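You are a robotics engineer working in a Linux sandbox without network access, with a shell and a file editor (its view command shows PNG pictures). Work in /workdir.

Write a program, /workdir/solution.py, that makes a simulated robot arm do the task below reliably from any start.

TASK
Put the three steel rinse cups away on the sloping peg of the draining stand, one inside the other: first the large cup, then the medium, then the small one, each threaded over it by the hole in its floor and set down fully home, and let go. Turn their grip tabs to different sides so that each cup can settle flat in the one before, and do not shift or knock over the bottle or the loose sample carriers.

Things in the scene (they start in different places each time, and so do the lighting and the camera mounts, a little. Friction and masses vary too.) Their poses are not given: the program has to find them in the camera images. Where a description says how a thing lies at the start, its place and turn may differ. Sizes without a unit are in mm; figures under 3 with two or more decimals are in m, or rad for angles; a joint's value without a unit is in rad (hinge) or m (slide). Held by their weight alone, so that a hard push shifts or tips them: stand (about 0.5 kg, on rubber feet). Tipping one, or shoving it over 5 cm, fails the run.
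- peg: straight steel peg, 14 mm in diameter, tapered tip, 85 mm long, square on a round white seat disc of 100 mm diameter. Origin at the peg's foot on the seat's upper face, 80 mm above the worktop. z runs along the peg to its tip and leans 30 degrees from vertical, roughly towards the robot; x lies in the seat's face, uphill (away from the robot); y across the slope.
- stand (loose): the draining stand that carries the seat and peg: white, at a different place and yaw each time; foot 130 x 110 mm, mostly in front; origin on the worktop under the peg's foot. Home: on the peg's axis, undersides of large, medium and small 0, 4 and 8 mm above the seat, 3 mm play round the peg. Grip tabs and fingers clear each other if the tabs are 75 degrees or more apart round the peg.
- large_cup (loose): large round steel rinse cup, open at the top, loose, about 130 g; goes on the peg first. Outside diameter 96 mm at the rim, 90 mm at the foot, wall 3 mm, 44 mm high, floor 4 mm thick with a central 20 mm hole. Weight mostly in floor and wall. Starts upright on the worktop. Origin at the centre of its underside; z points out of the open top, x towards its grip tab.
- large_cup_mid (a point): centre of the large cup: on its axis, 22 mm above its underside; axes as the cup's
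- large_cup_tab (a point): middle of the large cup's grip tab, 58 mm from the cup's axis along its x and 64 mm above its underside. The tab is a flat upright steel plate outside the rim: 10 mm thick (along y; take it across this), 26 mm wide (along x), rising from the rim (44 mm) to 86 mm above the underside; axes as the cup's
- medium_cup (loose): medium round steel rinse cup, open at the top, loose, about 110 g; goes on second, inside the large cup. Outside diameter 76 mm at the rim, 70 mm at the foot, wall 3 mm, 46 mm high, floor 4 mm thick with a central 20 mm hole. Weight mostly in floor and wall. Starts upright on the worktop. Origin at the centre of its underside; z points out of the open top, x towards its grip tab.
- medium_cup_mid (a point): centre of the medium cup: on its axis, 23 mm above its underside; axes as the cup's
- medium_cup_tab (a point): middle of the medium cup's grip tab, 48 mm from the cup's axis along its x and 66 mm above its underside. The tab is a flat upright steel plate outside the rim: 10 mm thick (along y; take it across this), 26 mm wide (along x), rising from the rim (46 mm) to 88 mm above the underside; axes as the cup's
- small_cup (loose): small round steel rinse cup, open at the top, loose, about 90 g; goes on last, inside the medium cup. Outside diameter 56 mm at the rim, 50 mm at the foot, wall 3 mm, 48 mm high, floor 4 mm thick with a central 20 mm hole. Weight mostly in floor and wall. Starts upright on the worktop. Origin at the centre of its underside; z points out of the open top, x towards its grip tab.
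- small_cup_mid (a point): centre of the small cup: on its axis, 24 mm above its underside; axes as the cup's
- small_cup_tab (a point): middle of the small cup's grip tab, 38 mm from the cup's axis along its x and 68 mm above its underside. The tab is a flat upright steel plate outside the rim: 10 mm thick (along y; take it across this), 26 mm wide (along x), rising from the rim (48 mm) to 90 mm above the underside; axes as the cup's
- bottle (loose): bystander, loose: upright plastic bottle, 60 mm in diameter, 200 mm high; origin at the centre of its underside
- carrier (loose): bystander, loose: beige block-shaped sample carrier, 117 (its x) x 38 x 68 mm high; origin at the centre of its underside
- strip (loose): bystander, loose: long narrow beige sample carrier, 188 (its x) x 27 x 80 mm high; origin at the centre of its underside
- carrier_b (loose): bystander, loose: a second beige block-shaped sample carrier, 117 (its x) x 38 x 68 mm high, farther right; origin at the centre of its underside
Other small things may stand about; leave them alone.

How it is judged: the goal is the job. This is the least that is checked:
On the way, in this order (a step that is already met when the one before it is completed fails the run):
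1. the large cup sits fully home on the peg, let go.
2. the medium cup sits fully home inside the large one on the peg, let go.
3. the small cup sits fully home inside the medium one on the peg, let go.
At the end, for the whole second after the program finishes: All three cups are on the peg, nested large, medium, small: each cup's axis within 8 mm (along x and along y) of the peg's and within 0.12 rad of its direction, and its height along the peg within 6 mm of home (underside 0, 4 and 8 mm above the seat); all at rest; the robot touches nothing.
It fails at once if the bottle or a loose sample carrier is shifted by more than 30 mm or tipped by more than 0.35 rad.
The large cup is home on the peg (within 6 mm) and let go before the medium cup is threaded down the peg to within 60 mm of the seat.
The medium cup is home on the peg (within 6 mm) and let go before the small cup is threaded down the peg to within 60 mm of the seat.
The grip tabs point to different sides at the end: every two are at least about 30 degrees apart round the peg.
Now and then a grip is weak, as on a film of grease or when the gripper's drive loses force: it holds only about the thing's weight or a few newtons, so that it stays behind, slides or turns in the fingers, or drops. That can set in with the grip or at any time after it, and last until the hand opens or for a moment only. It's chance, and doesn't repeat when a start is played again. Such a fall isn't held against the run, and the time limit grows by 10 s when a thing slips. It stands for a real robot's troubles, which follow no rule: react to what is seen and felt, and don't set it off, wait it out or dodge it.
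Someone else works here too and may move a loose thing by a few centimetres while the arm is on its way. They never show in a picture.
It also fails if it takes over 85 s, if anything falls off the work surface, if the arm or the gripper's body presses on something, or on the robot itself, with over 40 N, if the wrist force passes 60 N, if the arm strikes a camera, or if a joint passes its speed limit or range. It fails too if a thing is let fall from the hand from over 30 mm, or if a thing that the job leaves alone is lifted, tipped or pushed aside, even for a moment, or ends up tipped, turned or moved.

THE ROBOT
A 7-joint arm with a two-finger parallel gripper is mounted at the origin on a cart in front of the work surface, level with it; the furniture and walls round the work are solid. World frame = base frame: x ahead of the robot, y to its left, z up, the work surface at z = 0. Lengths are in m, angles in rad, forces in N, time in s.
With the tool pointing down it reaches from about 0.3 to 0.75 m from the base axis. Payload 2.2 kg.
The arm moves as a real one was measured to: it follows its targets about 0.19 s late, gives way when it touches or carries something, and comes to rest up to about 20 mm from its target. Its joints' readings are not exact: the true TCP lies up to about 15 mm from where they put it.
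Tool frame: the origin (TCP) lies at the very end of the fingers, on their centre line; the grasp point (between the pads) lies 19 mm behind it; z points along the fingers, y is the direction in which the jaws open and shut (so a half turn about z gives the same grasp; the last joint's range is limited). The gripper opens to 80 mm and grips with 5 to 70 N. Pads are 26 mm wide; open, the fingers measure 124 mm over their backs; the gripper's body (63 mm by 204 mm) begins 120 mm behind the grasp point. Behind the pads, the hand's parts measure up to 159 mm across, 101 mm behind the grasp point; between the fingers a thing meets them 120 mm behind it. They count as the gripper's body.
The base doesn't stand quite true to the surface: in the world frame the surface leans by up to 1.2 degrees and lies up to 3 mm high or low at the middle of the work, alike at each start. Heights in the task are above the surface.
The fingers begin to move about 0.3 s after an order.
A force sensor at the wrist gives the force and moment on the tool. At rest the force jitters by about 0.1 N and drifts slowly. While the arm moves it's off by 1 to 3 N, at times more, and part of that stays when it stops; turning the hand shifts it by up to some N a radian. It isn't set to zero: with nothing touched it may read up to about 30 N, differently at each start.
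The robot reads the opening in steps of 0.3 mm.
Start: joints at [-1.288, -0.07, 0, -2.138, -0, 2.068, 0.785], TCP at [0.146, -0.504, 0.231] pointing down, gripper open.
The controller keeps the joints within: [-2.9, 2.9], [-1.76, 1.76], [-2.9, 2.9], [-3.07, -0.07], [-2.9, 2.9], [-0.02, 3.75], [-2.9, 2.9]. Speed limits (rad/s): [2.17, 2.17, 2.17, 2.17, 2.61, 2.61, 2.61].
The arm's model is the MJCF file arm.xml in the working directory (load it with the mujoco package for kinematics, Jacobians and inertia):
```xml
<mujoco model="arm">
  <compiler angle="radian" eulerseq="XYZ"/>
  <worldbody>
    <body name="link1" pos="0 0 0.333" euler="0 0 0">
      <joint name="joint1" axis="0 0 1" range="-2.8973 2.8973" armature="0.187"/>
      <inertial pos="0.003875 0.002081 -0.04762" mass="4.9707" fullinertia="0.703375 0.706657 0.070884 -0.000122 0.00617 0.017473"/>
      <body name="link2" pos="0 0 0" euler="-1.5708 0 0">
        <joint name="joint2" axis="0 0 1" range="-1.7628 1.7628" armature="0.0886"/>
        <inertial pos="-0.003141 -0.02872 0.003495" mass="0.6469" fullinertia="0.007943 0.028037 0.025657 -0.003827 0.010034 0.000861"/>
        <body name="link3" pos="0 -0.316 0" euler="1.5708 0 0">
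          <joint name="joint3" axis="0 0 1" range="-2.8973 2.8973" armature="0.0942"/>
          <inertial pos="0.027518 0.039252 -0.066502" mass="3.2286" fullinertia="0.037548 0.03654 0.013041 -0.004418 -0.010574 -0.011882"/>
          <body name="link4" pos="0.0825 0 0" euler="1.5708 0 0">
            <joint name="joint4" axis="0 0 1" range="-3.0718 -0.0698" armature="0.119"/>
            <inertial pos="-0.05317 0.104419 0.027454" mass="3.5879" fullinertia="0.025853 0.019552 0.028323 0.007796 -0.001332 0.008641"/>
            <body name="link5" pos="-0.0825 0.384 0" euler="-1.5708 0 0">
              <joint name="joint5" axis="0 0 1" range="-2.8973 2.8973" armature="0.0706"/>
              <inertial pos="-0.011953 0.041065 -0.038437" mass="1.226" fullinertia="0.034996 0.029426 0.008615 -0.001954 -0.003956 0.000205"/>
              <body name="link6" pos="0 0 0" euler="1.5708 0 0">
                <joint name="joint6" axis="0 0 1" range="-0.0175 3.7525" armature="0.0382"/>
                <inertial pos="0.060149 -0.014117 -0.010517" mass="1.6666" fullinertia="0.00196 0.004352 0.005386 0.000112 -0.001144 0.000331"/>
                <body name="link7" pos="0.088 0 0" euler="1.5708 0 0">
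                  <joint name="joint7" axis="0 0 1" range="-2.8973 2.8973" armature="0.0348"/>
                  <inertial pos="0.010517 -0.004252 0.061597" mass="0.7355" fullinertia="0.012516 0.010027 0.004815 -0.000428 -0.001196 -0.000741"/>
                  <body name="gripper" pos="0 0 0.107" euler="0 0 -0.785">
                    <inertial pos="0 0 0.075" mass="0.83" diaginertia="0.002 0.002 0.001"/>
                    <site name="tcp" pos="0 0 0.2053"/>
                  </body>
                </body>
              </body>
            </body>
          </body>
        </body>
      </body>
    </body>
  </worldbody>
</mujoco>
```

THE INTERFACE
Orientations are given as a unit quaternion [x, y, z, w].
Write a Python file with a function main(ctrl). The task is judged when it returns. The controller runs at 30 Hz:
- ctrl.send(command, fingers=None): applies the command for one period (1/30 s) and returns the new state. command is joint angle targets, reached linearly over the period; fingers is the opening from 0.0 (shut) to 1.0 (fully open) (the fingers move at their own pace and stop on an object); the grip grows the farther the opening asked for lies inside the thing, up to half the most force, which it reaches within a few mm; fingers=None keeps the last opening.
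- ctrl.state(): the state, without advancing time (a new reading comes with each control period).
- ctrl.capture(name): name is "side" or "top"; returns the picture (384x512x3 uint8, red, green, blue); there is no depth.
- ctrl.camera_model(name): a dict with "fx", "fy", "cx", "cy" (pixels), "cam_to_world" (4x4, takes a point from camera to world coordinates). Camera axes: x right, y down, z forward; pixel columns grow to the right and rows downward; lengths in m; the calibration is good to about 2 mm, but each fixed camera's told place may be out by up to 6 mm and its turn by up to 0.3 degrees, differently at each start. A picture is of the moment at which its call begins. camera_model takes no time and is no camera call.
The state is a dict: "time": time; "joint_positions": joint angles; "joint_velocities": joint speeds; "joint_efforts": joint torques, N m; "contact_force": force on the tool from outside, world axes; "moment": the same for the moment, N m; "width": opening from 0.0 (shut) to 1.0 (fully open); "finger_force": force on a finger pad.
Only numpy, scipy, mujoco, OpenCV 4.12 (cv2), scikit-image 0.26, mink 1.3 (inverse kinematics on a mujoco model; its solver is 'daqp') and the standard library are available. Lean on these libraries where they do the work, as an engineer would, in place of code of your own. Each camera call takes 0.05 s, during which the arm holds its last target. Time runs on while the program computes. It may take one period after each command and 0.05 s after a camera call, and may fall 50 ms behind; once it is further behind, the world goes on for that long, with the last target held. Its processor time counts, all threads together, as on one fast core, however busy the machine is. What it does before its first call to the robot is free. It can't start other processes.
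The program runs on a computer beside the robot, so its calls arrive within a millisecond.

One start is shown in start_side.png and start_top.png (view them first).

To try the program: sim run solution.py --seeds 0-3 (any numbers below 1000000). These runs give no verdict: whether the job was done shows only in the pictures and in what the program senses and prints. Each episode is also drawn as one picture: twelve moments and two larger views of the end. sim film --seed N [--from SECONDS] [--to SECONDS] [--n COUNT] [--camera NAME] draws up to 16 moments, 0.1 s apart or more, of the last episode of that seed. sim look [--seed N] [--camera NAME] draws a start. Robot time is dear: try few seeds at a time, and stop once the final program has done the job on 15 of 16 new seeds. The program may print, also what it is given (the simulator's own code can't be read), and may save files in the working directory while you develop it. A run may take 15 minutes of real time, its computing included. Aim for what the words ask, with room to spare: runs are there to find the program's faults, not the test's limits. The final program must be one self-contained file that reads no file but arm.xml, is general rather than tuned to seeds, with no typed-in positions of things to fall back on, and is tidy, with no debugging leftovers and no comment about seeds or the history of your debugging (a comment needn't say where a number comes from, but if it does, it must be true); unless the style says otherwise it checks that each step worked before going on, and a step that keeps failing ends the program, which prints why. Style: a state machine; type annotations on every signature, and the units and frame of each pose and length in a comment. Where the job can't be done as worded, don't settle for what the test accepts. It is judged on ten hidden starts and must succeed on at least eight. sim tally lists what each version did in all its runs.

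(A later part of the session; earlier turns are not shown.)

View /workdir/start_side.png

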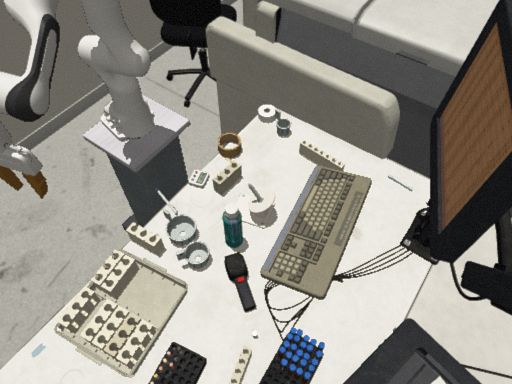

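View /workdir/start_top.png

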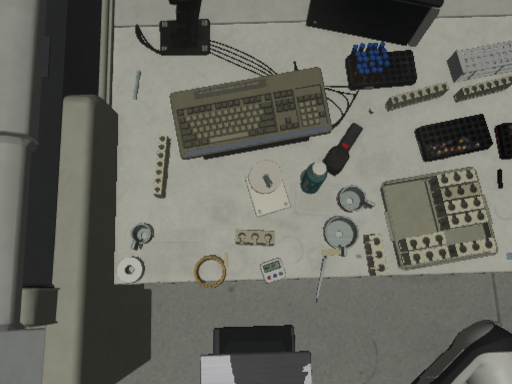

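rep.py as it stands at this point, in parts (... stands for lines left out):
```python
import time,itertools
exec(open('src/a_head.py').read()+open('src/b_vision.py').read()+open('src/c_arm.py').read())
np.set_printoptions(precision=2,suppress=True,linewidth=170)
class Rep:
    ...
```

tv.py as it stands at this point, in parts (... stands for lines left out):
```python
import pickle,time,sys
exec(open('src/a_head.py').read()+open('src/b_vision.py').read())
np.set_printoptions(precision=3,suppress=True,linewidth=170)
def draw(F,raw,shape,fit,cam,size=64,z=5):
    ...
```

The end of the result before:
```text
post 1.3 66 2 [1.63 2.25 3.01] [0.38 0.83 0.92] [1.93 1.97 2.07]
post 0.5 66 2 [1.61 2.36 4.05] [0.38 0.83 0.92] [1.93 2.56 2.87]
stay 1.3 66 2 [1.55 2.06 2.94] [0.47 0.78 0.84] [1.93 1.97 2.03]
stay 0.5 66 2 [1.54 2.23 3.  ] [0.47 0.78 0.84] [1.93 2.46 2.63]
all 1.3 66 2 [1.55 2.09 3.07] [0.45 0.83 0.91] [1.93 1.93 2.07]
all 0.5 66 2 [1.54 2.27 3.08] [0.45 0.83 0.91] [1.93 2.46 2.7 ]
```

```bash
cd /workdir; cat > t12.py <<'E'
import pickle,glob
from an import np,fk
np.set_printoptions(precision=1)
for fn in sorted(glob.glob('data/r*.pkl')):
    R=pickle.load(open(fn,'rb'));o=[]
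    for t,peg,held in R.get('pegs',[]):
        t1=min([s[1] for s in R['states'] if s[1]>t+.1]+[999]);S=[z for z in R['steps'] if t+.7<z[2]['time']<t1]
        def hole(q): p,Rm,_=fk(q);return (p+Rm@held[:3,3])@peg[:3,:3]
        P=np.array([hole(z[2]['joint_positions']) for z in S]);W=np.array([hole(z[3]) for z in S]);F=np.array([z[2]['contact_force'] for z in S])@peg[:3,:3];F-=F[:5].mean(0)
        n=min(len(P)-6,int(np.argmin(P[:,2])));e=(P-W[0])[:n,:2]*1e3
        o.append(f"x{e[:,0].min():+.1f}..{e[:,0].max():+.1f} y{e[:,1].min():+.1f}..{e[:,1].max():+.1f} F{np.abs(F[:n-3]).max(0)}")
    print(fn[5:],' | '.join(o))
E
python t12.py
```

```text
r309878.pkl x-0.6..+0.3 y-0.6..+0.2 F[1.1 1.  0.9] | x-0.4..+0.4 y-1.4..+0.6 F[0.9 1.  0.9] | x-0.3..+0.2 y-1.0..+0.8 F[0.6 0.8 1. ]
r311249.pkl x-0.2..+0.5 y-0.2..+0.5 F[0.7 0.8 1. ] | x-0.7..+0.3 y-0.1..+1.8 F[0.7 0.9 0.8] | x-0.5..+0.6 y-1.2..+0.8 F[0.6 0.6 1.1]
r312225.pkl x-0.7..+0.9 y-0.6..+1.8 F[1.2 0.6 0.9] | x-0.6..+0.1 y-0.3..+0.1 F[0.7 0.9 0.9] | x-0.7..+0.7 y-0.5..+0.5 F[0.7 0.8 1. ]
r319987.pkl x-0.1..+0.7 y-1.1..+0.6 F[0.9 1.  1.2] | x-0.7..+4.5 y-0.2..+3.1 F[1.5 0.9 5.8] | x-2.1..+2.7 y-0.4..+3.4 F[1.3 1.1 4.8] | x-1.2..+1.0 y-0.3..+3.2 F[0.8 0.9 1.5]
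r321843.pkl x-0.1..+0.5 y-0.6..-0.2 F[0.8 0.6 0.8] | x-1.5..+0.1 y-0.9..+3.5 F[1.7 3.  2. ] | x-0.6..+0.7 y-0.2..+0.3 F[0.8 0.8 1. ]
r336109.pkl x-0.7..+1.6 y-2.4..+2.3 F[0.7 0.9 0.8] | x-0.5..+1.1 y-0.9..+0.5 F[0.9 0.9 1.4] | x-0.6..+0.7 y-0.5..+0.6 F[0.8 0.8 1. ]
r336249.pkl x-0.7..+0.1 y-0.2..+2.2 F[0.7 0.9 1.1] | x-0.8..+0.2 y-0.5..+0.7 F[0.8 0.8 1.4] | x-3.2..+0.2 y-0.4..+2.8 F[0.6 1.1 1. ]
r337186.pkl x-0.3..+0.6 y-0.3..+0.3 F[0.8 0.7 1.4] | x-0.4..+0.7 y-1.2..+0.9 F[0.9 1.1 0.8] | x-1.0..+0.2 y-1.3..+0.2 F[0.6 0.7 1.1]
r337490.pkl x-0.2..+0.5 y-0.7..+0.9 F[1.  0.5 0.8] | x-0.4..+0.2 y-0.8..+0.8 F[0.8 0.6 0.9] | x-0.4..+0.4 y-0.7..+0.6 F[0.6 1.  1.1]
r338363.pkl x-0.1..+1.2 y-0.2..+0.4 F[1.7 0.9 1. ] | x-0.5..+0.2 y-0.2..+0.2 F[0.9 1.1 0.7] | x-0.7..+0.2 y-1.0..+0.2 F[0.8 0.8 1. ]
```

```bash
cd /workdir; cat > t13.py <<'E'
import sys
KI,LAM,EPS,FF,KP,KD=map(float,sys.argv[1:])
base=open('src/c_arm.py').read().replace('2.5 * PERIOD','KI*PERIOD').replace('2.0 * error) / 0.006','LAM*error)/EPS').replace('0.85 * self.FRICTION','FF*self.FRICTION').replace('0.3 * feedback','KP*feedback+KD*damper@(s._v0-np.array(self.state["joint_velocities"]))'.replace('s._v0','self._v0')).replace("        feedback = spring @ error\n","        feedback = spring @ error;self._vs=getattr(self,'_vs',[speed]*4)[1:]+[speed];self._v0=self._vs[0]\n")
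t=open('t11.py').read().replace("exec(src)","exec(src.replace(\"open('src/c_arm.py').read()\",'base'))").replace("[('post',1.3),('post',.5),('stay',1.3),('stay',.5),('all',1.3),('all',.5)]","[('all',.7)]").replace('range(70)','range(40)').replace("print(mode","print(sys.argv[1:],mode")
exec(t)
E
export OMP_NUM_THREADS=1; printf '%s\n' "2.5 2 .006 .85 .3 0" "2.5 5 .006 .85 .3 0" "2.5 5 .012 .95 .3 0" "5 2 .006 .85 .8 0" "5 2 .006 .85 .8 .4" "5 4 .01 .9 1.2 .7" "8 2 .006 .95 1 .5" "2.5 2 .006 1 .3 0" "5 8 .02 .95 .8 .4" "5 1 .004 .95 .8 .4" "10 2 .006 .9 1.5 .8" "5 2 .006 .85 .3 .4"| xargs -P4 -L1 python t13.py
```

```text
['2.5', '2', '.006', '.85', '.3', '0'] all 0.7 39 2 [1.6  2.13 3.02] [0.43 0.84 0.89] [1.93 2.15 2.37]
['2.5', '5', '.006', '.85', '.3', '0'] all 0.7 39 2 [1.08 1.8  3.11] [0.43 0.84 0.89] [1.93 2.15 2.37]
['5', '2', '.006', '.85', '.8', '0'] all 0.7 39 2 [1.58 2.1  2.39] [0.43 0.84 0.89] [1.93 2.15 2.37]
['2.5', '5', '.012', '.95', '.3', '0'] all 0.7 39 2 [1.86 2.39 3.1 ] [0.43 0.84 0.89] [1.93 2.15 2.37]
['5', '2', '.006', '.85', '.8', '.4'] all 0.7 39 2 [1.55 2.07 2.32] [0.43 0.84 0.89] [1.93 2.15 2.37]
['8', '2', '.006', '.95', '1', '.5'] all 0.7 39 2 [1.46 2.11 2.84] [0.43 0.84 0.89] [1.93 2.15 2.37]
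['5', '4', '.01', '.9', '1.2', '.7'] all 0.7 39 2 [1.35 1.74 2.2 ] [0.43 0.84 0.89] [1.93 2.15 2.37]
['2.5', '2', '.006', '1', '.3', '0'] all 0.7 39 2 [2.14 2.77 3.38] [0.43 0.84 0.89] [1.93 2.15 2.37]
['5', '8', '.02', '.95', '.8', '.4'] all 0.7 39 2 [1.66 2.03 2.34] [0.43 0.84 0.89] [1.93 2.15 2.37]
['10', '2', '.006', '.9', '1.5', '.8'] all 0.7 39 2 [1.76 2.46 3.51] [0.43 0.84 0.89] [1.93 2.15 2.37]
['5', '1', '.004', '.95', '.8', '.4'] all 0.7 39 2 [1.94 2.48 2.93] [0.43 0.84 0.89] [1.93 2.15 2.37]
['5', '2', '.006', '.85', '.3', '.4'] all 0.7 39 2 [1.69 2.23 2.86] [0.43 0.84 0.89] [1.93 2.15 2.37]
```

```bash
cd /workdir; export OMP_NUM_THREADS=1; printf '%s\n' "2.5 8 .006 .85 .8 0" "2.5 10 .01 .85 .8 0" "2.5 15 .015 .8 .8 0" "4 8 .008 .75 .8 0" "4 8 .008 .75 .8 .4" "2.5 15 .01 .75 .6 0" "2.5 5 .004 .8 .8 0" "4 5 .004 .7 1 0" | xargs -P4 -L1 python t13.py
```

```text
['2.5', '10', '.01', '.85', '.8', '0'] all 0.7 39 2 [1.19 1.65 2.1 ] [0.43 0.84 0.89] [1.93 2.15 2.37]
['2.5', '15', '.015', '.8', '.8', '0'] all 0.7 39 2 [1.28 1.81 2.4 ] [0.43 0.84 0.89] [1.93 2.15 2.37]
['2.5', '8', '.006', '.85', '.8', '0'] all 0.7 39 2 [1.16 1.56 2.11] [0.43 0.84 0.89] [1.93 2.15 2.37]
['4', '8', '.008', '.75', '.8', '0'] all 0.7 39 2 [1.4  2.06 2.55] [0.43 0.84 0.89] [1.93 2.15 2.37]
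['4', '8', '.008', '.75', '.8', '.4'] all 0.7 39 2 [1.21 1.77 2.29] [0.43 0.84 0.89] [1.93 2.15 2.37]
['2.5', '15', '.01', '.75', '.6', '0'] all 0.7 39 2 [1.29 1.89 2.5 ] [0.43 0.84 0.89] [1.93 2.15 2.37]
['4', '5', '.004', '.7', '1', '0'] all 0.7 39 2 [1.46 2.17 2.66] [0.43 0.84 0.89] [1.93 2.15 2.37]
['2.5', '5', '.004', '.8', '.8', '0'] all 0.7 39 2 [1.2  1.73 2.13] [0.43 0.84 0.89] [1.93 2.15 2.37]
```

```bash
cd /workdir; cat > ed.py <<'E'
def sub(s,a,b,n=1):
    assert s.count(a)>=1,a
    return s.replace(a,b) if n==0 else s.replace(a,b,n)
def cut(s,a,b,new):
    i=s.index(a);j=s.index(b,i) if b else len(s);return s[:i]+new+s[j:]
E
python - <<'E'
from ed import *
s=open('src/c_arm.py').read()
s=sub(s,"2.0 * error","6.0 * error");s=sub(s,"0.3 * feedback","0.6 * feedback")
s=sub(s,"cost=[0, 0, 0.3, 0, 0.2, 0, 0])\n        self._posture.set_target(np.zeros(7))\n","cost=[0, 0, 0.3, 0, 0.2, 0, 0])\n")
s=cut(s,"    def solve(","    def _command",'''    def _solve(self, tool: Array, seed: Array, steady: bool, margin: float) -> Array | None:
        """Joint readings (rad) near the seed for a tool pose, a margin (rad) inside the limits.

        steady: keep the elbow as it is in the seed, rather than bring it upright.
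        """
        self._solver.update(self.calibration.true_joints(seed))
        self._reach.set_target(mink.SE3.from_matrix(tool))
        self._posture.set_target(self._solver.q * (1.0 if steady else 0.3))
        for _ in range(15):
            step = mink.solve_ik(self._solver, [self._reach, self._posture], 1.0, "daqp",
                                 damping=0.01, limits=[])
            self._solver.integrate_inplace(step, 1.0)
            if np.abs(step).max() < 0.002:
                break
        joints, error = self._solver.q, np.abs(self._reach.compute_error(self._solver))
        low, high = self.model.jnt_range.T
        room = np.minimum(joints - low, high - joints).min()
        if room < margin or error[:3].max() > 0.0005 or error[3:].max() > 0.01:
            return None
        return joints - self.calibration.errors[Calibration.JOINTS]

    def route(self, tools: Sequence[Array], seed: Array | None = None,
              margin: float = LIMIT_MARGIN) -> Array | None:
        """Joint readings (rad) along straight lines through the tool poses; None if out of reach.

        It starts at the seed (rad), by default the last goal. On the first stretch the hand
        turns the long way round if the range of its joint demands it.
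        """
        seed = self.goal if seed is None else seed
        start = self.tool(seed)
        gap = difference(start, tools[0])
        steady = np.linalg.norm(gap[:3]) < 0.13 and np.linalg.norm(gap[3:]) < 0.1
        onward = [pose for ends in itertools.pairwise(tools) for pose in line(*ends)]
        for long_way in (False,) if steady else (False, True):
            path = [seed]
            for tool in line(start, tools[0], long_way) + onward:
                joints = self._solve(tool, path[-1], steady, margin)
                if joints is None or np.abs(joints - path[-1]).max() > 0.8:
                    break
                path.append(joints)
            else:
                return np.array(path)
        return None

    def travel(self, start: Array, end: Array) -> float:
        """The most that a joint turns (rad) on a stroke between two tool poses.

        Infinite unless the arm can get there and make the stroke with room left for corrections.
        """
        path = self.route([start])
        if path is not None:
            path = self.route([end], path[-1], 2 * self.LIMIT_MARGIN)
        return np.inf if path is None else float(np.abs(np.diff(path, axis=0)).sum(0).max())

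''')
s=sub(s,"        spans = np.maximum(","        careful = speed < 0.15\n        top_speed = self.TOP_SPEED * (0.45 if careful else 1.0)\n        spans = np.maximum(")
s=sub(s,"/ self.TOP_SPEED).max(1))","/ top_speed).max(1))");s=sub(s,"1.0 if speed < 0.15 else","1.0 if careful else")
s=cut(s,"def line(",None,'''def line(start: Array, end: Array, long_way: bool = False) -> list[Array]:
    """Poses in small steps along the straight line from one pose (left out) to another.

    The z axis swings over by the shortest arc, while the pose twists about it either way round.
    """
    step = np.linalg.inv(start) @ end
    swing = Rotation.align_vectors([step[:3, 2]], [(0, 0, 1)])[0].as_rotvec()
    twist = heading(pose_of(turn=-swing) @ step)
    if long_way:
        twist -= np.copysign(2 * np.pi, twist)
    distance, angle = np.linalg.norm(step[:3, 3]), np.hypot(np.linalg.norm(swing), twist)
    count = int(max(distance / 0.05, min(distance / 0.015, 5), angle / 0.3)) + 1
    return [start @ pose_of(step[:3, 3] * share, swing * share) @ pose_of(turn=(0, 0, twist * share))
            for share in np.arange(1, count + 1) / count]

''')
open('src/c_arm.py','w').write(s)

s=open('src/b_vision.py').read()
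s=cut(s,"            if weight > 0 and total","        return best",'''            score = float(total[index] / (weight + 8))  # a few samples are weak evidence
            if weight > 0 and score > best.score:
                best = Fit(shifted(pose, offsets[index]), score)
''')
s=sub(s,"body.add_geom(type=kind.mjGEOM_BOX, pos=cup.tab.mean(0), size=(0.012, 0.004, 0.020))",'body.add_geom(name=f"{cup.name} tab", type=kind.mjGEOM_BOX, pos=cup.tab.mean(0),\n                          size=(0.012, 0.004, 0.020))')
s=sub(s,"(0, 0, 0.1)]))","(0, 0, 0.07)]))");s=sub(s,"size=(0.072, 0, 0), group=1)  # room for the cups","size=(0.052, 0, 0), group=1)  # room for the bowls")
open('src/b_vision.py','w').write(s)

s=open('src/d_job.py').read()
s=cut(s,"    def _find_tab","    def find_cup",'''    def _turn_to_tab(self, cup: Cup, bowl: Array, reach: float) -> Fit:
        """Search for the tab within a reach (rad) either way round a cup's bowl at a pose.

        Sides where the tabs of the cups on the peg lie are left out.
        """
        others = [apply(self.poses["stand"] @ self.scene.on_stand[other.name], other.tab).mean(0)
                  for other in CUPS if other.name in self.scene.on_stand]
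        turned = [bowl @ pose_of(turn=(0, 0, yaw)) for yaw in np.arange(-reach, reach, 0.07)]
        free = [pose for pose in turned if all(
            np.linalg.norm(apply(pose, cup.tab).mean(0) - tab) > 0.03 for tab in others)]
        return self.fitter.search(cup.shape(bowl=False), free or [bowl], np.zeros((1, 3)))

''')
s=cut(s,"        found = fit.score > self.FOUND\n        self.record(cup.name, self._find_tab","    def cup_in_hand",'''        pose = None
        if fit.score > self.FOUND:
            tab = self._turn_to_tab(cup, self._calibrate_on(bowl, fit), np.pi)
            if tab.score > 0.15:
                pose = self.fitter.refine(cup.shape(), tab.pose, (0.002, 0.002, 0, 0, 0, 0.1)).pose
        self.record(cup.name, pose)
        return pose is not None

    def track_cup(self, cup: Cup, disturbed: bool) -> bool:
        """Measure a cup on the worktop again, following it if it has moved; False if it is lost.

        disturbed: it has been handled since it was last seen, so it may have turned on the spot.
        """
        bowl, last = cup.shape(tab=False), self.calibration.levelled(self.poses[cup.name])
        freedom = (0.002, 0.002, 0, 0, 0, 0)
        rough = self.fitter.search(bowl, [last], grid((0.06, 0.06, 0), 0.003))
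        there = self.fitter.refine(bowl, last, freedom)
        other = self.fitter.refine(bowl, self.calibration.levelled(rough.pose), freedom)
        fit = other if other.pixels and other.score > max(there.score + 0.05, 0.35) else there
        pose, seen = last, not disturbed  # in case the arm hides it
        if fit.pixels:
            pose, seen = fit.pose, fit.score > 0.22
            if disturbed or np.linalg.norm(difference(last, pose)[:2]) > 0.008:
                tab = self._turn_to_tab(cup, pose, 0.5)
                pose, seen = tab.pose, seen and tab.score > 0.3
            pose = self.fitter.refine(cup.shape(), pose, (0.002, 0.002, 0, 0, 0, 0.03)).pose
        self.record(cup.name, pose if seen else None)
        return seen

''')
s=cut(s,"    def cup_on_peg","        peg, shape",'''    def cup_on_peg(self, cup: Cup, bearing: float, reach: float) -> Array | None:
        """Pose (peg frame) of a cup on the peg, its tab within a reach of a bearing (both rad)."""
''')
s=cut(s,"        turned = [rough.pose @ pose_of(turn=(0, 0, angle))","        fit = self.fitter.refine(shape, tab.pose","        tab = self._turn_to_tab(cup, rough.pose, reach)\n")
s=sub(s,"self.observer.cup_on_peg(self.cup, self.bearing)","self.observer.cup_on_peg(self.cup, self.bearing, np.pi)")
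s=cut(s,"        self.look(0.01)\n        pose = self.observer.cup_on_peg","        if pose is None:",'''        pose = None
        if self.seated:
            self.look(0.01)
            pose = self.observer.cup_on_peg(cup, self.bearing, 0.21)
        if not cup.is_home(pose):
            self.step_aside(-1)
            self.observer.track_stand(afresh=False)
            pose = self.observer.cup_on_peg(cup, self.bearing, 0.5 if self.seated else np.pi)
''')
s=sub(s,'''        self.scene.on_stand[cup.name] =''','''        if not self.is_free(heading(pose), self.TAB_SPACING / 2):
            return self.setback("its tab is too near another", State.RETAKE)
        self.scene.on_stand[cup.name] =''')
s=sub(s,"        self.grip = np.eye(4)","        self.seated = False  # whether the cup was felt to reach its seat in a firm grip\n        self.disturbed = False  # whether the cup has been put down since it was last seen\n        self.grip = np.eye(4)")
s=sub(s,"if not observer.track_cup(cup):","seen, self.disturbed = observer.track_cup(cup, self.disturbed), False\n        if not seen:")
s=sub(s,"        self.observer.record(self.cup.name, self.origin)\n","        self.observer.record(self.cup.name, self.origin)\n        self.disturbed = True\n")
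s=sub(s,"        self.misses = 0\n        return \"the grip","        self.misses, self.seated = 0, False\n        return \"the grip")
s=cut(s,"    def choose_grip","    # ---- states",'''    def clearance(self, tools: Sequence[Array], opening: float, holding: bool) -> float:
        """The least gap (m) between the obstacles and the hand, at an opening (m), at tool poses."""
        obstacles = ["bottle", "partition"]
        if not holding:
            obstacles += ["stack", *(f"{name} tab" for name in self.scene.on_stand)]
        gaps = []
        for tool in tools:
            self.scene.place_hand(tool, opening)
            if holding:
                self.scene.place(self.cup.name, tool @ self.held)
            gaps.append(self.scene.gap(obstacles, self.cup if holding else None))
        return min(gaps)

    def choose_grip(self) -> Array:
        """The most upright grip (tool pose in the cup frame) that is in reach and clear."""
        pose, to_pads = self.observer.poses[self.cup.name], pose_of((0, 0, -PAD_MIDDLE))
        pitches, rolls = (0, -0.2, 0.2, -0.4, 0.4), (0, 0.1, -0.1, 0.2, -0.2, 0.3, -0.3, 0.4, -0.4)
        options = sorted(itertools.product(pitches, rolls, (0, np.pi)),
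                         key=lambda turns: abs(turns[0]) + 4 * abs(turns[1]) + 0.1 * turns[2])
        for margin, (pitch, roll, flip) in itertools.product((self.MARGIN, self.MARGIN / 3), options):
            grip = (self.cup.grasp @ to_pads @ pose_of(turn=(0, pitch, 0))
                    @ pose_of(turn=(roll, 0, 0)) @ np.linalg.inv(to_pads) @ pose_of(turn=(0, 0, flip)))
            tools = [shifted(pose @ grip, (0, 0, lift)) for lift in (self.TRAVEL, 0.12, 0.06, 0.03, 0)]
            if (self.clearance(tools, self.OPEN, holding=False) > margin
                    and self.arm.travel(tools[0], tools[-1]) < np.inf):
                return grip
        raise JobError(f"the {self.cup.name} cup's tab cannot be reached without a collision")

    def is_free(self, bearing: float, spacing: float) -> bool:
        """Whether a side of the peg (rad) is a spacing (rad) away from all the tabs on it."""
        return all(np.cos(bearing - heading(np.linalg.inv(PEG_IN_STAND) @ pose)) < np.cos(spacing)
                   for pose in self.scene.on_stand.values())

    def choose_bearing(self) -> None:
        """Pick a side for the held cup's tab: free, clear, and threaded with little joint travel."""
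        sides = sorted(np.radians(np.arange(0, 360, 10)),
                       key=lambda bearing: -np.cos(bearing - self.BEARINGS[self.cup.name]))
        demands = ((self.TAB_SPACING, self.MARGIN, 0.7), (self.TAB_SPACING, self.MARGIN / 3, 1.5),
                   (0.8 * self.TAB_SPACING, self.MARGIN / 3, 1.5))
        for (spacing, margin, travel), bearing in itertools.product(demands, sides):
            self.bearing = bearing
            tools = [self.on_peg(height) for height in (self.HOVER, 0.05, self.cup.home - 0.007)]
            if (self.is_free(bearing, spacing) and self.clearance(tools, self.AJAR, True) > margin
                    and self.arm.travel(tools[0], tools[-1]) < travel):
                return
        raise JobError(f"no side of the peg is free for the {self.cup.name} cup's tab")

''')
s=sub(s,"self.bearing = self.choose_bearing()","self.choose_bearing()")
s=sub(s,"pivot = tool @ pose_of((0, 0, -0.017))","pivot = tool @ pose_of((0, 0, -PAD_MIDDLE))")
s=sub(s,'''        self.scene.place_hand(tool, self.OPEN)
        if self.scene.gap(["bottle"]) < self.MARGIN / 4:
            return self.setback("the bottle is in the way"''','''        if self.clearance([tool], self.OPEN, holding=False) < self.MARGIN / 5:
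            return self.setback("something is in the way"''')
s=cut(s,"        pitch = np.arcsin(self.held","            return self.faltered(State.INSPECT)",'''        tool = hand_pose((max(x - 0.17, 0.40), y, self.TRAVEL + 0.05), 0.36)
        if self.held[0, 3] < 0:  # the bowl must point away from the robot
            tool = tool @ pose_of(turn=(0, 0, np.pi))
        if not self.move(tool, self.CARRY, self.failing):
''')
s=cut(s,"        cup = self.cup\n        angle = 2.1","    def release",'''        cup, peg = self.cup, self.observer.peg
        angle = 2.1 * self.misses  # after repeated misses, try round about the tip
        aside = 0.004 * (self.misses > 1) * np.array([np.cos(angle), np.sin(angle)])
        if not self.move(self.on_peg(PEG_LENGTH + 0.008, aside), self.SLOW, self.failing):
            return self.faltered(State.ALIGN)
        self.arm.settle(0.001)

        def height() -> float:
            """Peg z (m) of the cup's underside."""
            return (np.linalg.inv(peg) @ self.arm.tool() @ self.held)[2, 3]

        def slipping() -> bool:
            """Once the cup is on the peg, a weak grip will do."""
            return self.empty() or (self.failing() and height() > PEG_LENGTH - 0.01)

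        guard = Guard(self.arm, -peg[:3, 2], 3.0, slipping)
        stages = ((PEG_LENGTH - 0.014, 0.035), (cup.home + 0.008, self.SLOW),
                  (cup.home - 0.007, self.CREEP))
        for _ in range(3):
            all(self.move(self.on_peg(goal, aside), speed, guard)
                for goal, speed in stages if goal < height() - 0.002)
            if height() < cup.home + 0.015 or self.empty():
                self.seated = not self.failing()
                return State.RELEASE
            push = (guard.force @ peg[:3, :3])[:2]
            if slipping() or np.linalg.norm(push) < 0.6:
                break
            aside = aside + 0.002 * push / np.linalg.norm(push)  # give way to the peg
            self.move(self.on_peg(height() + 0.004, aside), self.CREEP)
        self.misses += 1
        reason = f"it stopped {height() * 1000:.0f} mm above the seat"
        self.move(self.on_peg(self.HOVER, aside), 0.12)
        self.rise(self.TRAVEL + 0.02)
        return self.setback(reason, State.INSPECT)

''')
s=sub(s,'''        self.recent = [np.zeros(3)] * 3
''','''        self.recent = [np.zeros(3)] * 3
        self.force = np.zeros(3)  # N, world frame, over what was read at rest
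''')
s=cut(s,"        force = np.median(self.recent","class Job",'''        self.force = np.median(self.recent, axis=0)
        return bool(-self.force @ self.direction > self.limit
                    or np.linalg.norm(self.force) > 3 * self.limit
                    or (self.also is not None and self.also()))


''')
s=sub(s,"self.probe(down if self.arm.can_reach([down]) else shifted(start, (0, 0, -0.005)),\n                   0.05, 4.0, self.empty)","if self.arm.route([down]) is None:\n            down = shifted(start, (0, 0, -0.005))\n        self.probe(down, 0.05, 4.0, self.empty)")
open('src/d_job.py','w').write(s)
s=open('src/b_vision.py').read()
s=sub(s,"FULL_OPENING = 0.080  # m\n","FULL_OPENING = 0.080  # m\nPAD_MIDDLE = 0.017  # m behind the fingertips: the middle of where they press on a tab\n")
open('src/b_vision.py','w').write(s)
E
sh build.sh; cat > mc.py <<'E'
import sys,time,io,contextlib
exec(open('solution.py').read())
np.set_printoptions(precision=2,suppress=True,linewidth=200)
def run(seed):
    r=np.random.default_rng(seed)
    st=(r.uniform(.55,.70),r.uniform(-.09,.12),r.uniform(-.4,.4));P={'stand':pose_of((*st[:2],0),(0,0,st[2]))};occ=[(st[0]-.025,st[1],.095)]
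    def put(n,rad,xr,yr,yaw):
        while 1:
            x,y=r.uniform(*xr),r.uniform(*yr)
            if all(np.hypot(x-a,y-b)>c+rad for a,b,c in occ):break
        occ.append((x,y,rad));P[n]=pose_of((x,y,0),(0,0,yaw))
    put('bottle',.04,(.58,.72),(-.22,-.07),0)
    for c in CUPS: put(c.name,c.radius+.025,(.40,.65),(-.35,.33),np.pi+r.uniform(-1.15,1.15) if seed%4 else r.uniform(0,6.3))
    class C:
        t=0;q=np.array([-1.288,-.07,0,-2.138,0,2.068,.785]);w=1
        def camera_model(s,n):return {}
        def state(s):return dict(time=s.t,joint_positions=s.q,joint_velocities=np.zeros(7),width=s.w,finger_force=35,contact_force=np.zeros(3))
    c=C();J=Job(c);A=J.arm;O=J.observer;info=[];gaps=[1]
    def cmd(now,*a):
        c.q=np.array(now);c.t+=PERIOD;c.w=max(A.opening,.008)/.08;A.state=c.state()
        if round(c.t*30)%3==0:
            O.scene.place_hand(A.tool(),A.width)
            if A.payload:O.scene.place(J.cup.name,A.tool()@J.held)
            gaps.append(O.scene.gap(['bottle','partition'],J.cup if A.payload else None))
    A._command=cmd;O.look=lambda:None;O.calibrate_on_fingers=lambda s:2;O.track_bottle=lambda:None;O.track_stand=lambda afresh:True;O.track_cup=lambda c,d:True
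    O.find_bottle=lambda:O.record('bottle',P['bottle']);O.find_stand=lambda:O.record('stand',P['stand']) or True;O.find_cup=lambda c:O.record(c.name,P[c.name]) or True
    O.cup_in_hand=lambda c,e,p:e
    def cp(c,b,_):info.append((round(np.degrees(b)),np.degrees(difference(c.grasp,J.grip)[3:]).round().tolist()));return pose_of((0,0,c.home),(0,0,b+r.normal(0,.05)))
    O.cup_on_peg=cp;t=time.process_time();err=''
    try:J.run()
    except JobError as e:
        import traceback;err=str(e)+str([f.name for f in traceback.extract_tb(e.__traceback__)][2:])+f' q{A.goal} cup{P[J.cup.name][:2,3]} {np.degrees(heading(P[J.cup.name])):.0f} grip{difference(J.cup.grasp,J.grip)[3:]}'
    if err or min(gaps)<.008 or c.t>58: print(seed,np.array(st),f'T{c.t:.0f} cpu{time.process_time()-t:.1f} gap{min(gaps)*1e3:.0f}',info,err,flush=True)
for s in range(int(sys.argv[1]),int(sys.argv[2])):run(s)
E
export OMP_NUM_THREADS=1; time (printf '%s\n' "0 50" "50 100" "100 150" "150 200" | xargs -P4 -L1 python mc.py)
```

```text
0 [ 0.65 -0.03 -0.37] T30 cpu0.3 gap0 [(290, [0.0, 0.0, 0.0])] the arm cannot reach [0.6  0.03 0.24]['release', 'withdraw', 'move'] q[ 0.11  0.21  0.03 -2.2  -0.92  2.59 -2.61] cup[0.5  0.33] -118 grip[0.  0.2 0. ]
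150 [0.55 0.11 0.23] T46 cpu0.4 gap0 [(290, [0.0, 0.0, 0.0]), (110, [0.0, -11.0, 0.0]), (200, [0.0, 0.0, 0.0])] 
50 [0.67 0.09 0.04] T44 cpu0.5 gap0 [(290, [0.0, 0.0, 0.0]), (110, [23.0, -0.0, 0.0]), (200, [0.0, 0.0, 0.0])] 
100 [ 0.68  0.04 -0.17] T48 cpu0.5 gap0 [(290, [0.0, 0.0, 0.0]), (140, [0.0, 0.0, 0.0]), (50, [0.0, 23.0, 0.0])] 
151 [ 0.62 -0.01  0.17] T44 cpu0.4 gap0 [(290, [0.0, 0.0, 0.0]), (110, [0.0, 0.0, 0.0]), (210, [0.0, 0.0, 0.0])] 
51 [ 0.69 -0.03 -0.2 ] T47 cpu0.4 gap0 [(290, [0.0, 11.0, 0.0]), (120, [0.0, 0.0, 0.0]), (40, [0.0, 0.0, 0.0])] 
2 [ 0.59 -0.03  0.25] T45 cpu0.4 gap0 [(290, [0.0, 0.0, 0.0]), (110, [11.0, -23.0, 2.0]), (200, [0.0, 0.0, 0.0])] 
3 [ 0.56 -0.04  0.24] T45 cpu0.3 gap0 [(290, [0.0, 0.0, 0.0]), (100, [0.0, 0.0, 0.0]), (210, [0.0, 0.0, 0.0])] 
153 [ 0.69  0.02 -0.31] T30 cpu0.3 gap50 [(290, [0.0, 0.0, 0.0])] the arm cannot reach [0.65 0.09 0.24]['release', 'withdraw', 'move'] q[ 0.25  0.33 -0.03 -2.03 -0.83  2.55 -2.67] cup[0.4  0.31] -125 grip[0.  0.2 0. ]
53 [ 0.55  0.06 -0.14] T46 cpu0.5 gap0 [(290, [0.0, 0.0, 0.0]), (60, [0.0, 0.0, 0.0]), (200, [0.0, 0.0, 0.0])] 
154 [ 0.64  0.05 -0.24] T46 cpu0.5 gap0 [(290, [0.0, 11.0, 0.0]), (70, [0.0, 0.0, 0.0]), (200, [0.0, 0.0, 0.0])] 
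54 [ 0.58  0.02 -0.34] T46 cpu0.5 gap0 [(290, [6.0, 0.0, 0.0]), (80, [0.0, 0.0, 0.0]), (200, [0.0, 0.0, 0.0])] 
155 [ 0.6   0.08 -0.11] T30 cpu0.3 gap50 [(290, [0.0, 0.0, 0.0])] the arm cannot reach [0.56 0.13 0.24]['release', 'withdraw', 'move'] q[ 0.04  0.07  0.15 -2.43 -0.87  2.94 -2.47] cup[ 0.48 -0.07] 160 grip[0. 0. 0.]
104 [ 0.68  0.06 -0.23] T45 cpu0.5 gap0 [(290, [0.0, 0.0, 0.0]), (110, [-35.0, 17.0, 173.0]), (200, [0.0, 0.0, 0.0])] 
6 [ 0.63 -0.02 -0.1 ] T43 cpu0.3 gap0 [(290, [0.0, 0.0, 0.0]), (120, [0.0, 0.0, 0.0]), (210, [0.0, 0.0, 0.0])] 
55 [ 0.67  0.09 -0.23] T31 cpu0.3 gap0 [(290, [0.0, 0.0, 0.0])] the arm cannot reach [0.63 0.15 0.24]['release', 'withdraw', 'move'] q[ 0.23  0.27 -0.01 -2.16 -0.76  2.82 -2.62] cup[ 0.55 -0.32] 123 grip[0. 0. 0.]
105 [ 0.65  0.12 -0.32] T45 cpu0.4 gap0 [(290, [0.0, 0.0, 0.0]), (90, [0.0, 0.0, 0.0]), (200, [0.0, 0.0, 0.0])] 
7 [0.64 0.1  0.22] T43 cpu0.4 gap0 [(290, [0.0, 0.0, 0.0]), (110, [0.0, 0.0, 0.0]), (200, [23.0, -0.0, 0.0])] 
8 [ 0.6   0.12 -0.15] T32 cpu0.4 gap50 [(290, [0.0, 0.0, 0.0])] the arm cannot reach [0.55 0.17 0.24]['release', 'withdraw', 'move'] q[ 0.15  0.1   0.12 -2.39 -0.91  2.87 -2.5 ] cup[ 0.47 -0.34] 39 grip[0. 0. 0.]
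57 [0.65 0.01 0.27] T44 cpu0.4 gap0 [(290, [0.0, 0.0, 0.0]), (110, [0.0, 0.0, 0.0]), (200, [11.0, -0.0, 0.0])] 
106 [ 0.7  -0.08 -0.3 ] T45 cpu0.6 gap0 [(290, [11.0, -23.0, 2.0]), (120, [0.0, 0.0, 0.0]), (40, [0.0, 0.0, 0.0])] 
157 [ 0.59  0.09 -0.08] T48 cpu0.6 gap0 [(290, [0.0, 0.0, 0.0]), (60, [0.0, 0.0, 0.0]), (140, [0.0, 0.0, 0.0])] 
58 [ 0.6   0.09 -0.21] T31 cpu0.3 gap0 [(290, [0.0, 0.0, 0.0])] the arm cannot reach [0.54 0.15 0.24]['release', 'withdraw', 'move'] q[ 0.29  0.12  0.09 -2.34 -1.04  2.58 -2.6 ] cup[0.47 0.3 ] -176 grip[ 0.1   0.2  -0.01]
9 [ 0.68 -0.03  0.08] T44 cpu0.5 gap0 [(290, [0.0, 0.0, 0.0]), (110, [35.0, 17.0, -173.0]), (200, [0.0, 0.0, 0.0])] 
107 [0.65 0.01 0.  ] T45 cpu0.6 gap0 [(230, [35.0, 17.0, -173.0]), (110, [0.0, 0.0, 0.0]), (320, [0.0, 0.0, 0.0])] 
59 [ 0.64  0.08 -0.31] T30 cpu0.4 gap0 [(290, [23.0, -11.0, 2.0])] the arm cannot reach [0.59 0.15 0.24]['release', 'withdraw', 'move'] q[ 0.2   0.19  0.04 -2.26 -0.88  2.79 -2.6 ] cup[ 0.43 -0.18] 128 grip[0. 0. 0.]
158 [0.7  0.07 0.08] T44 cpu0.4 gap0 [(290, [0.0, 0.0, 0.0]), (110, [0.0, 0.0, 0.0]), (200, [0.0, 0.0, 0.0])] 
11 [0.57 0.01 0.08] T44 cpu0.4 gap0 [(290, [0.0, 0.0, 0.0]), (110, [0.0, 0.0, 0.0]), (200, [0.0, -11.0, 0.0])] 
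108 [ 0.68  0.04 -0.31] T47 cpu0.4 gap0 [(290, [0.0, -11.0, 0.0]), (80, [0.0, 0.0, 0.0]), (200, [-18.0, -0.0, 179.0])] 
159 [ 0.67  0.03 -0.11] T44 cpu0.4 gap0 [(290, [0.0, 0.0, 0.0]), (110, [0.0, -11.0, 0.0]), (200, [0.0, 0.0, 0.0])] 
60 [ 0.6  -0.08 -0.36] T49 cpu0.6 gap0 [(290, [6.0, 23.0, -1.0]), (60, [0.0, 0.0, 0.0]), (140, [0.0, 0.0, 180.0])] 
12 [ 0.59  0.11 -0.25] T44 cpu0.5 gap0 [(290, [0.0, 0.0, 0.0]), (120, [-36.0, -0.0, 176.0]), (200, [0.0, -11.0, 0.0])] 
109 [0.63 0.09 0.2 ] T44 cpu0.4 gap0 [(290, [0.0, 0.0, 0.0]), (110, [17.0, -0.0, -0.0]), (200, [0.0, 0.0, 0.0])] 
13 [0.68 0.09 0.25] T45 cpu0.5 gap0 [(290, [0.0, 0.0, 0.0]), (110, [0.0, 0.0, 0.0]), (200, [17.0, -23.0, 3.0])] 
63 [ 0.63  0.12 -0.24] T30 cpu0.3 gap50 [(290, [0.0, 0.0, 0.0])] the arm cannot reach [0.59 0.18 0.24]['release', 'withdraw', 'move'] q[ 0.26  0.19  0.04 -2.26 -0.88  2.79 -2.61] cup[ 0.48 -0.01] 169 grip[0. 0. 0.]
161 [ 0.62  0.06 -0.21] T45 cpu0.5 gap0 [(290, [0.0, 0.0, 0.0]), (70, [0.0, 0.0, 0.0]), (200, [6.0, -11.0, 1.0])] 
111 [ 0.57 -0.05  0.  ] T47 cpu0.5 gap0 [(290, [0.0, 0.0, 0.0]), (110, [6.0, 0.0, 0.0]), (190, [0.0, 0.0, 0.0])] 
14 [ 0.67 -0.01  0.16] T44 cpu0.4 gap0 [(290, [0.0, 0.0, 0.0]), (110, [6.0, 0.0, 0.0]), (200, [0.0, -11.0, 0.0])] 
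15 [ 0.65  0.08 -0.12] T46 cpu0.5 gap0 [(290, [11.0, -23.0, 2.0]), (140, [0.0, 0.0, 0.0]), (60, [0.0, 0.0, 0.0])] 
112 [0.57 0.09 0.24] T47 cpu0.7 gap0 [(290, [0.0, 0.0, 0.0]), (30, [-11.0, 11.0, 1.0]), (200, [0.0, 0.0, 0.0])] 
65 [ 0.56  0.02 -0.1 ] T45 cpu0.5 gap0 [(290, [0.0, 0.0, 0.0]), (110, [6.0, -23.0, 1.0]), (30, [23.0, -0.0, 0.0])] 
16 [ 0.64  0.   -0.32] T46 cpu0.4 gap0 [(290, [0.0, 0.0, 0.0]), (110, [-35.0, 9.0, 175.0]), (200, [0.0, 0.0, 0.0])] 
17 [ 0.68 -0.06  0.05] T44 cpu0.4 gap0 [(310, [11.0, 11.0, -1.0]), (110, [0.0, 0.0, 0.0]), (200, [0.0, 0.0, 0.0])] 
165 [0.62 0.03 0.22] T3 cpu0.2 gap50 [] the large cup's tab cannot be reached without a collision['approach', 'choose_grip'] q[ 0.22 -0.65  0.06 -2.82 -0.11  2.71  1.04] cup[0.43 0.32] 130 grip[-0.   -3.14 -0.  ]
114 [ 0.66 -0.06 -0.05] T3 cpu0.2 gap50 [] the large cup's tab cannot be reached without a collision['approach', 'choose_grip'] q[ 0.22 -0.65  0.06 -2.82 -0.11  2.71  1.04] cup[0.48 0.33] 115 grip[-0.   -3.14 -0.  ]
67 [ 0.61 -0.06  0.01] T45 cpu0.5 gap0 [(290, [0.0, 0.0, 0.0]), (110, [0.0, 0.0, 0.0]), (200, [0.0, 0.0, 0.0])] 
18 [ 0.61  0.06 -0.18] T47 cpu0.5 gap0 [(290, [0.0, 0.0, 0.0]), (110, [0.0, -11.0, 0.0]), (20, [0.0, 0.0, 0.0])] 
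115 [0.66 0.04 0.04] T45 cpu0.4 gap0 [(290, [0.0, 0.0, 0.0]), (110, [0.0, -11.0, 0.0]), (200, [0.0, 0.0, 0.0])] 
69 [0.64 0.02 0.29] T44 cpu0.4 gap0 [(290, [0.0, 0.0, 0.0]), (130, [0.0, 11.0, 0.0]), (50, [0.0, 0.0, 0.0])] 
168 [ 0.59 -0.08  0.25] T47 cpu0.5 gap0 [(290, [0.0, 0.0, 0.0]), (110, [0.0, 0.0, 180.0]), (200, [-11.0, -11.0, -1.0])] 
20 [ 0.59  0.01 -0.3 ] T47 cpu0.7 gap0 [(270, [-35.0, 26.0, 171.0]), (70, [0.0, 0.0, 0.0]), (170, [0.0, 0.0, 180.0])] 
118 [ 0.69  0.11 -0.18] T45 cpu0.5 gap0 [(290, [0.0, -11.0, 0.0]), (140, [0.0, 0.0, 0.0]), (60, [0.0, 0.0, 0.0])] 
169 [ 0.62  0.07 -0.03] T46 cpu0.6 gap0 [(290, [0.0, 0.0, 0.0]), (50, [0.0, 0.0, 0.0]), (200, [0.0, 11.0, 0.0])] 
21 [0.67 0.04 0.17] T44 cpu0.4 gap0 [(290, [0.0, 0.0, 0.0]), (110, [0.0, 0.0, 0.0]), (200, [0.0, 0.0, 0.0])] 
71 [0.59 0.02 0.21] T44 cpu0.4 gap0 [(290, [0.0, 0.0, 0.0]), (110, [0.0, 0.0, 0.0]), (200, [0.0, -11.0, 0.0])] 
22 [ 0.6  -0.05 -0.33] T31 cpu0.4 gap50 [(290, [0.0, 0.0, 0.0])] the arm cannot reach [0.58 0.01 0.24]['release', 'withdraw', 'move'] q[-0.17  0.08  0.14 -2.42 -0.86  2.94 -2.48] cup[ 0.41 -0.03] 121 grip[0. 0. 0.]
120 [ 0.68 -0.08 -0.2 ] T46 cpu0.4 gap0 [(290, [0.0, 0.0, 0.0]), (110, [0.0, 0.0, 0.0]), (200, [0.0, 0.0, 0.0])] 
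171 [0.57 0.07 0.03] T46 cpu0.6 gap0 [(290, [0.0, 0.0, 0.0]), (60, [0.0, 11.0, 0.0]), (200, [0.0, 0.0, 0.0])] 
121 [ 0.64 -0.03  0.26] T44 cpu0.4 gap0 [(290, [0.0, 0.0, 0.0]), (110, [0.0, 0.0, 0.0]), (200, [0.0, 0.0, 0.0])] 
122 [ 0.67 -0.05 -0.1 ] T43 cpu0.4 gap0 [(290, [0.0, 0.0, 0.0]), (110, [0.0, 0.0, 0.0]), (200, [0.0, 0.0, 0.0])] 
173 [ 0.56  0.02 -0.18] T47 cpu0.6 gap0 [(290, [0.0, 11.0, 0.0]), (60, [0.0, 0.0, 0.0]), (200, [0.0, 0.0, 0.0])] 
75 [ 0.58 -0.06  0.13] T47 cpu0.5 gap0 [(290, [0.0, 0.0, 0.0]), (100, [0.0, 0.0, 0.0]), (200, [0.0, 0.0, 0.0])] 
26 [ 0.62 -0.04 -0.35] T46 cpu0.5 gap0 [(290, [0.0, 0.0, 0.0]), (70, [0.0, 0.0, 0.0]), (200, [0.0, 0.0, 0.0])] 
76 [0.67 0.12 0.15] T45 cpu0.4 gap0 [(290, [0.0, -23.0, 0.0]), (110, [0.0, 0.0, 0.0]), (200, [0.0, 0.0, 180.0])] 
27 [ 0.65 -0.02 -0.3 ] T16 cpu0.3 gap0 [] the arm cannot reach [ 0.56 -0.06  0.24]['release', 'withdraw', 'move'] q[-0.17  0.14  0.1  -2.35 -0.9   2.76 -2.5 ] cup[0.47 0.29] 140 grip[ 0.31  0.31 -3.09]
77 [ 0.67  0.03 -0.2 ] T47 cpu0.4 gap0 [(290, [0.0, 11.0, 0.0]), (140, [0.0, 0.0, 0.0]), (50, [0.0, 0.0, 0.0])] 
175 [ 0.63  0.02 -0.34] T45 cpu0.5 gap0 [(290, [0.0, 0.0, 0.0]), (80, [0.0, 0.0, 0.0]), (200, [0.0, 0.0, 0.0])] 
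28 [0.68 0.1  0.21] T44 cpu0.4 gap0 [(290, [11.0, -11.0, 1.0]), (160, [6.0, 11.0, -1.0]), (70, [0.0, 0.0, 0.0])] 
126 [ 0.55  0.11 -0.35] T31 cpu0.3 gap0 [(290, [6.0, -23.0, 1.0])] the arm cannot reach [0.5  0.17 0.24]['release', 'withdraw', 'move'] q[ 0.2   0.01  0.16 -2.48 -0.98  2.74 -2.52] cup[ 0.43 -0.28] -176 grip[0. 0. 0.]
78 [0.61 0.1  0.01] T47 cpu0.5 gap0 [(290, [0.0, 0.0, 0.0]), (50, [0.0, 0.0, 0.0]), (140, [0.0, 0.0, 0.0])] 
29 [0.56 0.02 0.02] T45 cpu0.4 gap0 [(290, [0.0, 0.0, 0.0]), (110, [0.0, 0.0, 0.0]), (30, [0.0, 0.0, 0.0])] 
176 [ 0.69 -0.06  0.35] T48 cpu0.6 gap0 [(320, [0.0, 0.0, 0.0]), (110, [-18.0, -0.0, 179.0]), (230, [-11.0, 11.0, 1.0])] 
127 [ 0.56 -0.05 -0.16] T46 cpu0.4 gap0 [(290, [0.0, 0.0, 0.0]), (110, [-18.0, -0.0, 179.0]), (30, [0.0, 0.0, 0.0])] 
79 [ 0.69 -0.07  0.34] T46 cpu0.3 gap0 [(320, [0.0, 0.0, 0.0]), (110, [6.0, 0.0, 0.0]), (210, [0.0, 0.0, 0.0])] 
177 [ 0.62 -0.02  0.07] T45 cpu0.6 gap0 [(290, [0.0, 0.0, 0.0]), (110, [23.0, -11.0, 2.0]), (200, [0.0, 0.0, 0.0])] 
30 [ 0.59  0.   -0.33] T47 cpu0.6 gap0 [(290, [0.0, 0.0, 0.0]), (70, [0.0, 0.0, 0.0]), (170, [17.0, -0.0, -0.0])] 
80 [ 0.66 -0.09 -0.37] T47 cpu0.4 gap0 [(290, [0.0, 0.0, 0.0]), (140, [0.0, 0.0, 0.0]), (60, [0.0, -23.0, 0.0])] 
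129 [ 0.61 -0.04  0.32] T45 cpu0.4 gap0 [(290, [0.0, 0.0, 0.0]), (110, [0.0, 0.0, 0.0]), (200, [0.0, 0.0, 0.0])] 
31 [ 0.69 -0.08  0.14] T44 cpu0.5 gap0 [(290, [17.0, -23.0, 3.0]), (110, [0.0, 0.0, 0.0]), (200, [0.0, 0.0, 0.0])] 
179 [0.69 0.11 0.37] T45 cpu0.5 gap0 [(290, [0.0, 0.0, 0.0]), (110, [0.0, 0.0, 0.0]), (200, [0.0, 0.0, 0.0])] 
32 [ 0.57  0.03 -0.1 ] T50 cpu0.7 gap0 [(290, [6.0, 0.0, 0.0]), (50, [0.0, 0.0, 0.0]), (200, [0.0, 0.0, 0.0])] 
180 [0.64 0.05 0.04] T43 cpu0.3 gap0 [(290, [6.0, 0.0, 0.0]), (110, [0.0, 0.0, 0.0]), (200, [0.0, 0.0, 0.0])] 
84 [0.66 0.1  0.2 ] T48 cpu0.4 gap0 [(290, [0.0, 11.0, 0.0]), (110, [0.0, 0.0, 0.0]), (200, [-36.0, -0.0, 176.0])] 
182 [ 0.57 -0.02 -0.02] T44 cpu0.3 gap0 [(290, [0.0, 0.0, 0.0]), (110, [0.0, 0.0, 0.0]), (200, [0.0, 0.0, 0.0])] 
85 [ 0.56  0.01 -0.03] T44 cpu0.6 gap0 [(290, [6.0, 0.0, 0.0]), (120, [0.0, 0.0, 0.0]), (200, [6.0, -23.0, 1.0])] 
184 [0.55 0.03 0.3 ] T46 cpu0.4 gap0 [(290, [0.0, 0.0, 0.0]), (110, [6.0, -11.0, 1.0]), (200, [0.0, 0.0, 0.0])] 
35 [0.6  0.01 0.35] T44 cpu0.4 gap0 [(270, [0.0, -11.0, 0.0]), (100, [0.0, 0.0, 0.0]), (190, [0.0, 0.0, 0.0])] 
86 [ 0.64 -0.05  0.09] T45 cpu0.3 gap0 [(290, [0.0, 0.0, 0.0]), (110, [0.0, -11.0, 0.0]), (200, [0.0, 0.0, 0.0])] 
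87 [ 0.64  0.07 -0.26] T47 cpu0.4 gap0 [(290, [0.0, 0.0, 0.0]), (80, [0.0, 0.0, 0.0]), (200, [0.0, 0.0, 0.0])] 
135 [ 0.63 -0.03  0.32] T45 cpu0.4 gap0 [(290, [0.0, 0.0, 0.0]), (110, [11.0, -23.0, 2.0]), (200, [0.0, 0.0, 0.0])] 
37 [ 0.66  0.05 -0.34] T46 cpu0.5 gap0 [(290, [0.0, 0.0, 0.0]), (80, [0.0, 0.0, 0.0]), (200, [0.0, 0.0, 0.0])] 
187 [ 0.59 -0.02  0.  ] T45 cpu0.4 gap0 [(290, [0.0, 0.0, 0.0]), (110, [0.0, 0.0, 0.0]), (200, [0.0, 0.0, 0.0])] 
89 [0.64 0.07 0.18] T46 cpu0.4 gap0 [(290, [0.0, 0.0, 0.0]), (110, [0.0, 0.0, 0.0]), (200, [0.0, -11.0, 0.0])] 
39 [ 0.63  0.02 -0.29] T30 cpu0.3 gap50 [(290, [0.0, 0.0, 0.0])] the arm cannot reach [0.59 0.08 0.24]['release', 'withdraw', 'move'] q[ 0.02  0.13  0.09 -2.34 -0.88  2.87 -2.54] cup[0.64 0.19] -122 grip[0. 0. 0.]
137 [ 0.68 -0.03 -0.06] T46 cpu0.6 gap0 [(290, [0.0, 0.0, 0.0]), (40, [0.0, 11.0, 0.0]), (200, [0.0, 0.0, 0.0])] 
188 [0.56 0.06 0.27] T48 cpu0.5 gap0 [(290, [0.0, 0.0, 0.0]), (110, [0.0, 0.0, 0.0]), (200, [0.0, 0.0, 0.0])] 
138 [0.64 0.07 0.05] T46 cpu0.4 gap0 [(290, [0.0, 0.0, 0.0]), (120, [0.0, 0.0, 0.0]), (40, [0.0, 0.0, 0.0])] 
189 [ 0.62 -0.06 -0.03] T45 cpu0.4 gap0 [(290, [0.0, 0.0, 0.0]), (110, [0.0, -11.0, 0.0]), (200, [0.0, 0.0, 0.0])] 
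139 [ 0.61  0.03 -0.29] T31 cpu0.4 gap24 [(290, [0.0, 0.0, 0.0])] the arm cannot reach [0.57 0.09 0.24]['release', 'withdraw', 'move'] q[ 0.01  0.11  0.12 -2.38 -0.91  2.87 -2.5 ] cup[ 0.65 -0.23] 132 grip[0. 0. 0.]
41 [ 0.69  0.07 -0.3 ] T45 cpu0.5 gap0 [(290, [0.0, 0.0, 0.0]), (80, [0.0, 0.0, 0.0]), (200, [0.0, 0.0, 0.0])] 
141 [ 0.66  0.12 -0.4 ] T30 cpu0.3 gap50 [(290, [0.0, 0.0, 0.0])] the arm cannot reach [0.62 0.19 0.24]['release', 'withdraw', 'move'] q[ 0.36  0.29 -0.02 -2.12 -0.82  2.67 -2.68] cup[ 0.45 -0.18] -165 grip[0. 0. 0.]
192 [ 0.65  0.04 -0.39] T31 cpu0.4 gap50 [(290, [0.0, 0.0, 0.0])] the arm cannot reach [0.61 0.1  0.24]['release', 'withdraw', 'move'] q[ 0.15  0.21  0.03 -2.23 -0.86  2.77 -2.6 ] cup[0.46 0.03] -85 grip[0. 0. 0.]
94 [0.59 0.08 0.18] T44 cpu0.4 gap0 [(290, [0.0, 0.0, 0.0]), (110, [0.0, 0.0, 0.0]), (200, [0.0, 0.0, 0.0])] 
143 [0.61 0.12 0.  ] T46 cpu0.5 gap0 [(290, [0.0, 0.0, 0.0]), (60, [0.0, 0.0, 0.0]), (150, [0.0, 0.0, 180.0])] 
47 [ 0.66  0.07 -0.03] T45 cpu0.4 gap0 [(290, [0.0, 0.0, 0.0]), (130, [0.0, 0.0, 0.0]), (50, [0.0, 0.0, 0.0])] 
196 [ 0.68 -0.    0.18] T49 cpu0.5 gap0 [(290, [0.0, 0.0, 0.0]), (110, [0.0, -23.0, 0.0]), (200, [0.0, 0.0, 0.0])] 
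97 [0.65 0.   0.02] T45 cpu0.5 gap0 [(290, [0.0, 0.0, 0.0]), (110, [11.0, -0.0, 0.0]), (200, [0.0, -23.0, 0.0])] 
146 [ 0.67 -0.01 -0.06] T43 cpu0.4 gap0 [(290, [0.0, 0.0, 0.0]), (110, [0.0, 0.0, 0.0]), (200, [0.0, 0.0, 0.0])] 
49 [ 0.6   0.03 -0.09] T3 cpu0.2 gap50 [] the large cup's tab cannot be reached without a collision['approach', 'choose_grip'] q[ 0.22 -0.65  0.06 -2.82 -0.11  2.71  1.04] cup[0.59 0.33] 116 grip[-0.   -3.14 -0.  ]
98 [ 0.69  0.09 -0.34] T30 cpu0.3 gap50 [(290, [0.0, 0.0, 0.0])] the arm cannot reach [0.65 0.15 0.24]['release', 'withdraw', 'move'] q[ 0.29  0.33 -0.04 -2.07 -0.75  2.74 -2.68] cup[ 0.41 -0.18] 152 grip[0. 0. 0.]
147 [0.7  0.07 0.11] T43 cpu0.4 gap0 [(290, [0.0, 0.0, 0.0]), (110, [0.0, 0.0, 0.0]), (200, [0.0, -11.0, 0.0])] 
198 [ 0.67  0.08 -0.33] T31 cpu0.4 gap50 [(290, [0.0, 0.0, 0.0])] the arm cannot reach [0.63 0.15 0.24]['release', 'withdraw', 'move'] q[ 0.25  0.27 -0.01 -2.15 -0.81  2.76 -2.65] cup[0.48 0.09] 149 grip[0. 0. 0.]
148 [0.65 0.03 0.19] T49 cpu0.5 gap0 [(290, [-11.0, 11.0, 1.0]), (110, [0.0, 0.0, 0.0]), (200, [0.0, 0.0, 0.0])] 
199 [ 0.65  0.04 -0.34] T46 cpu0.6 gap0 [(290, [0.0, 0.0, 0.0]), (80, [17.0, -0.0, -0.0]), (200, [0.0, 0.0, 0.0])] 
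149 [ 0.56 -0.04 -0.22] T46 cpu0.7 gap0 [(290, [23.0, -23.0, 5.0]), (50, [0.0, 0.0, 0.0]), (200, [0.0, 0.0, 0.0])] 

real	0m25.918s
user	1m34.846s
sys	0m0.644s
```

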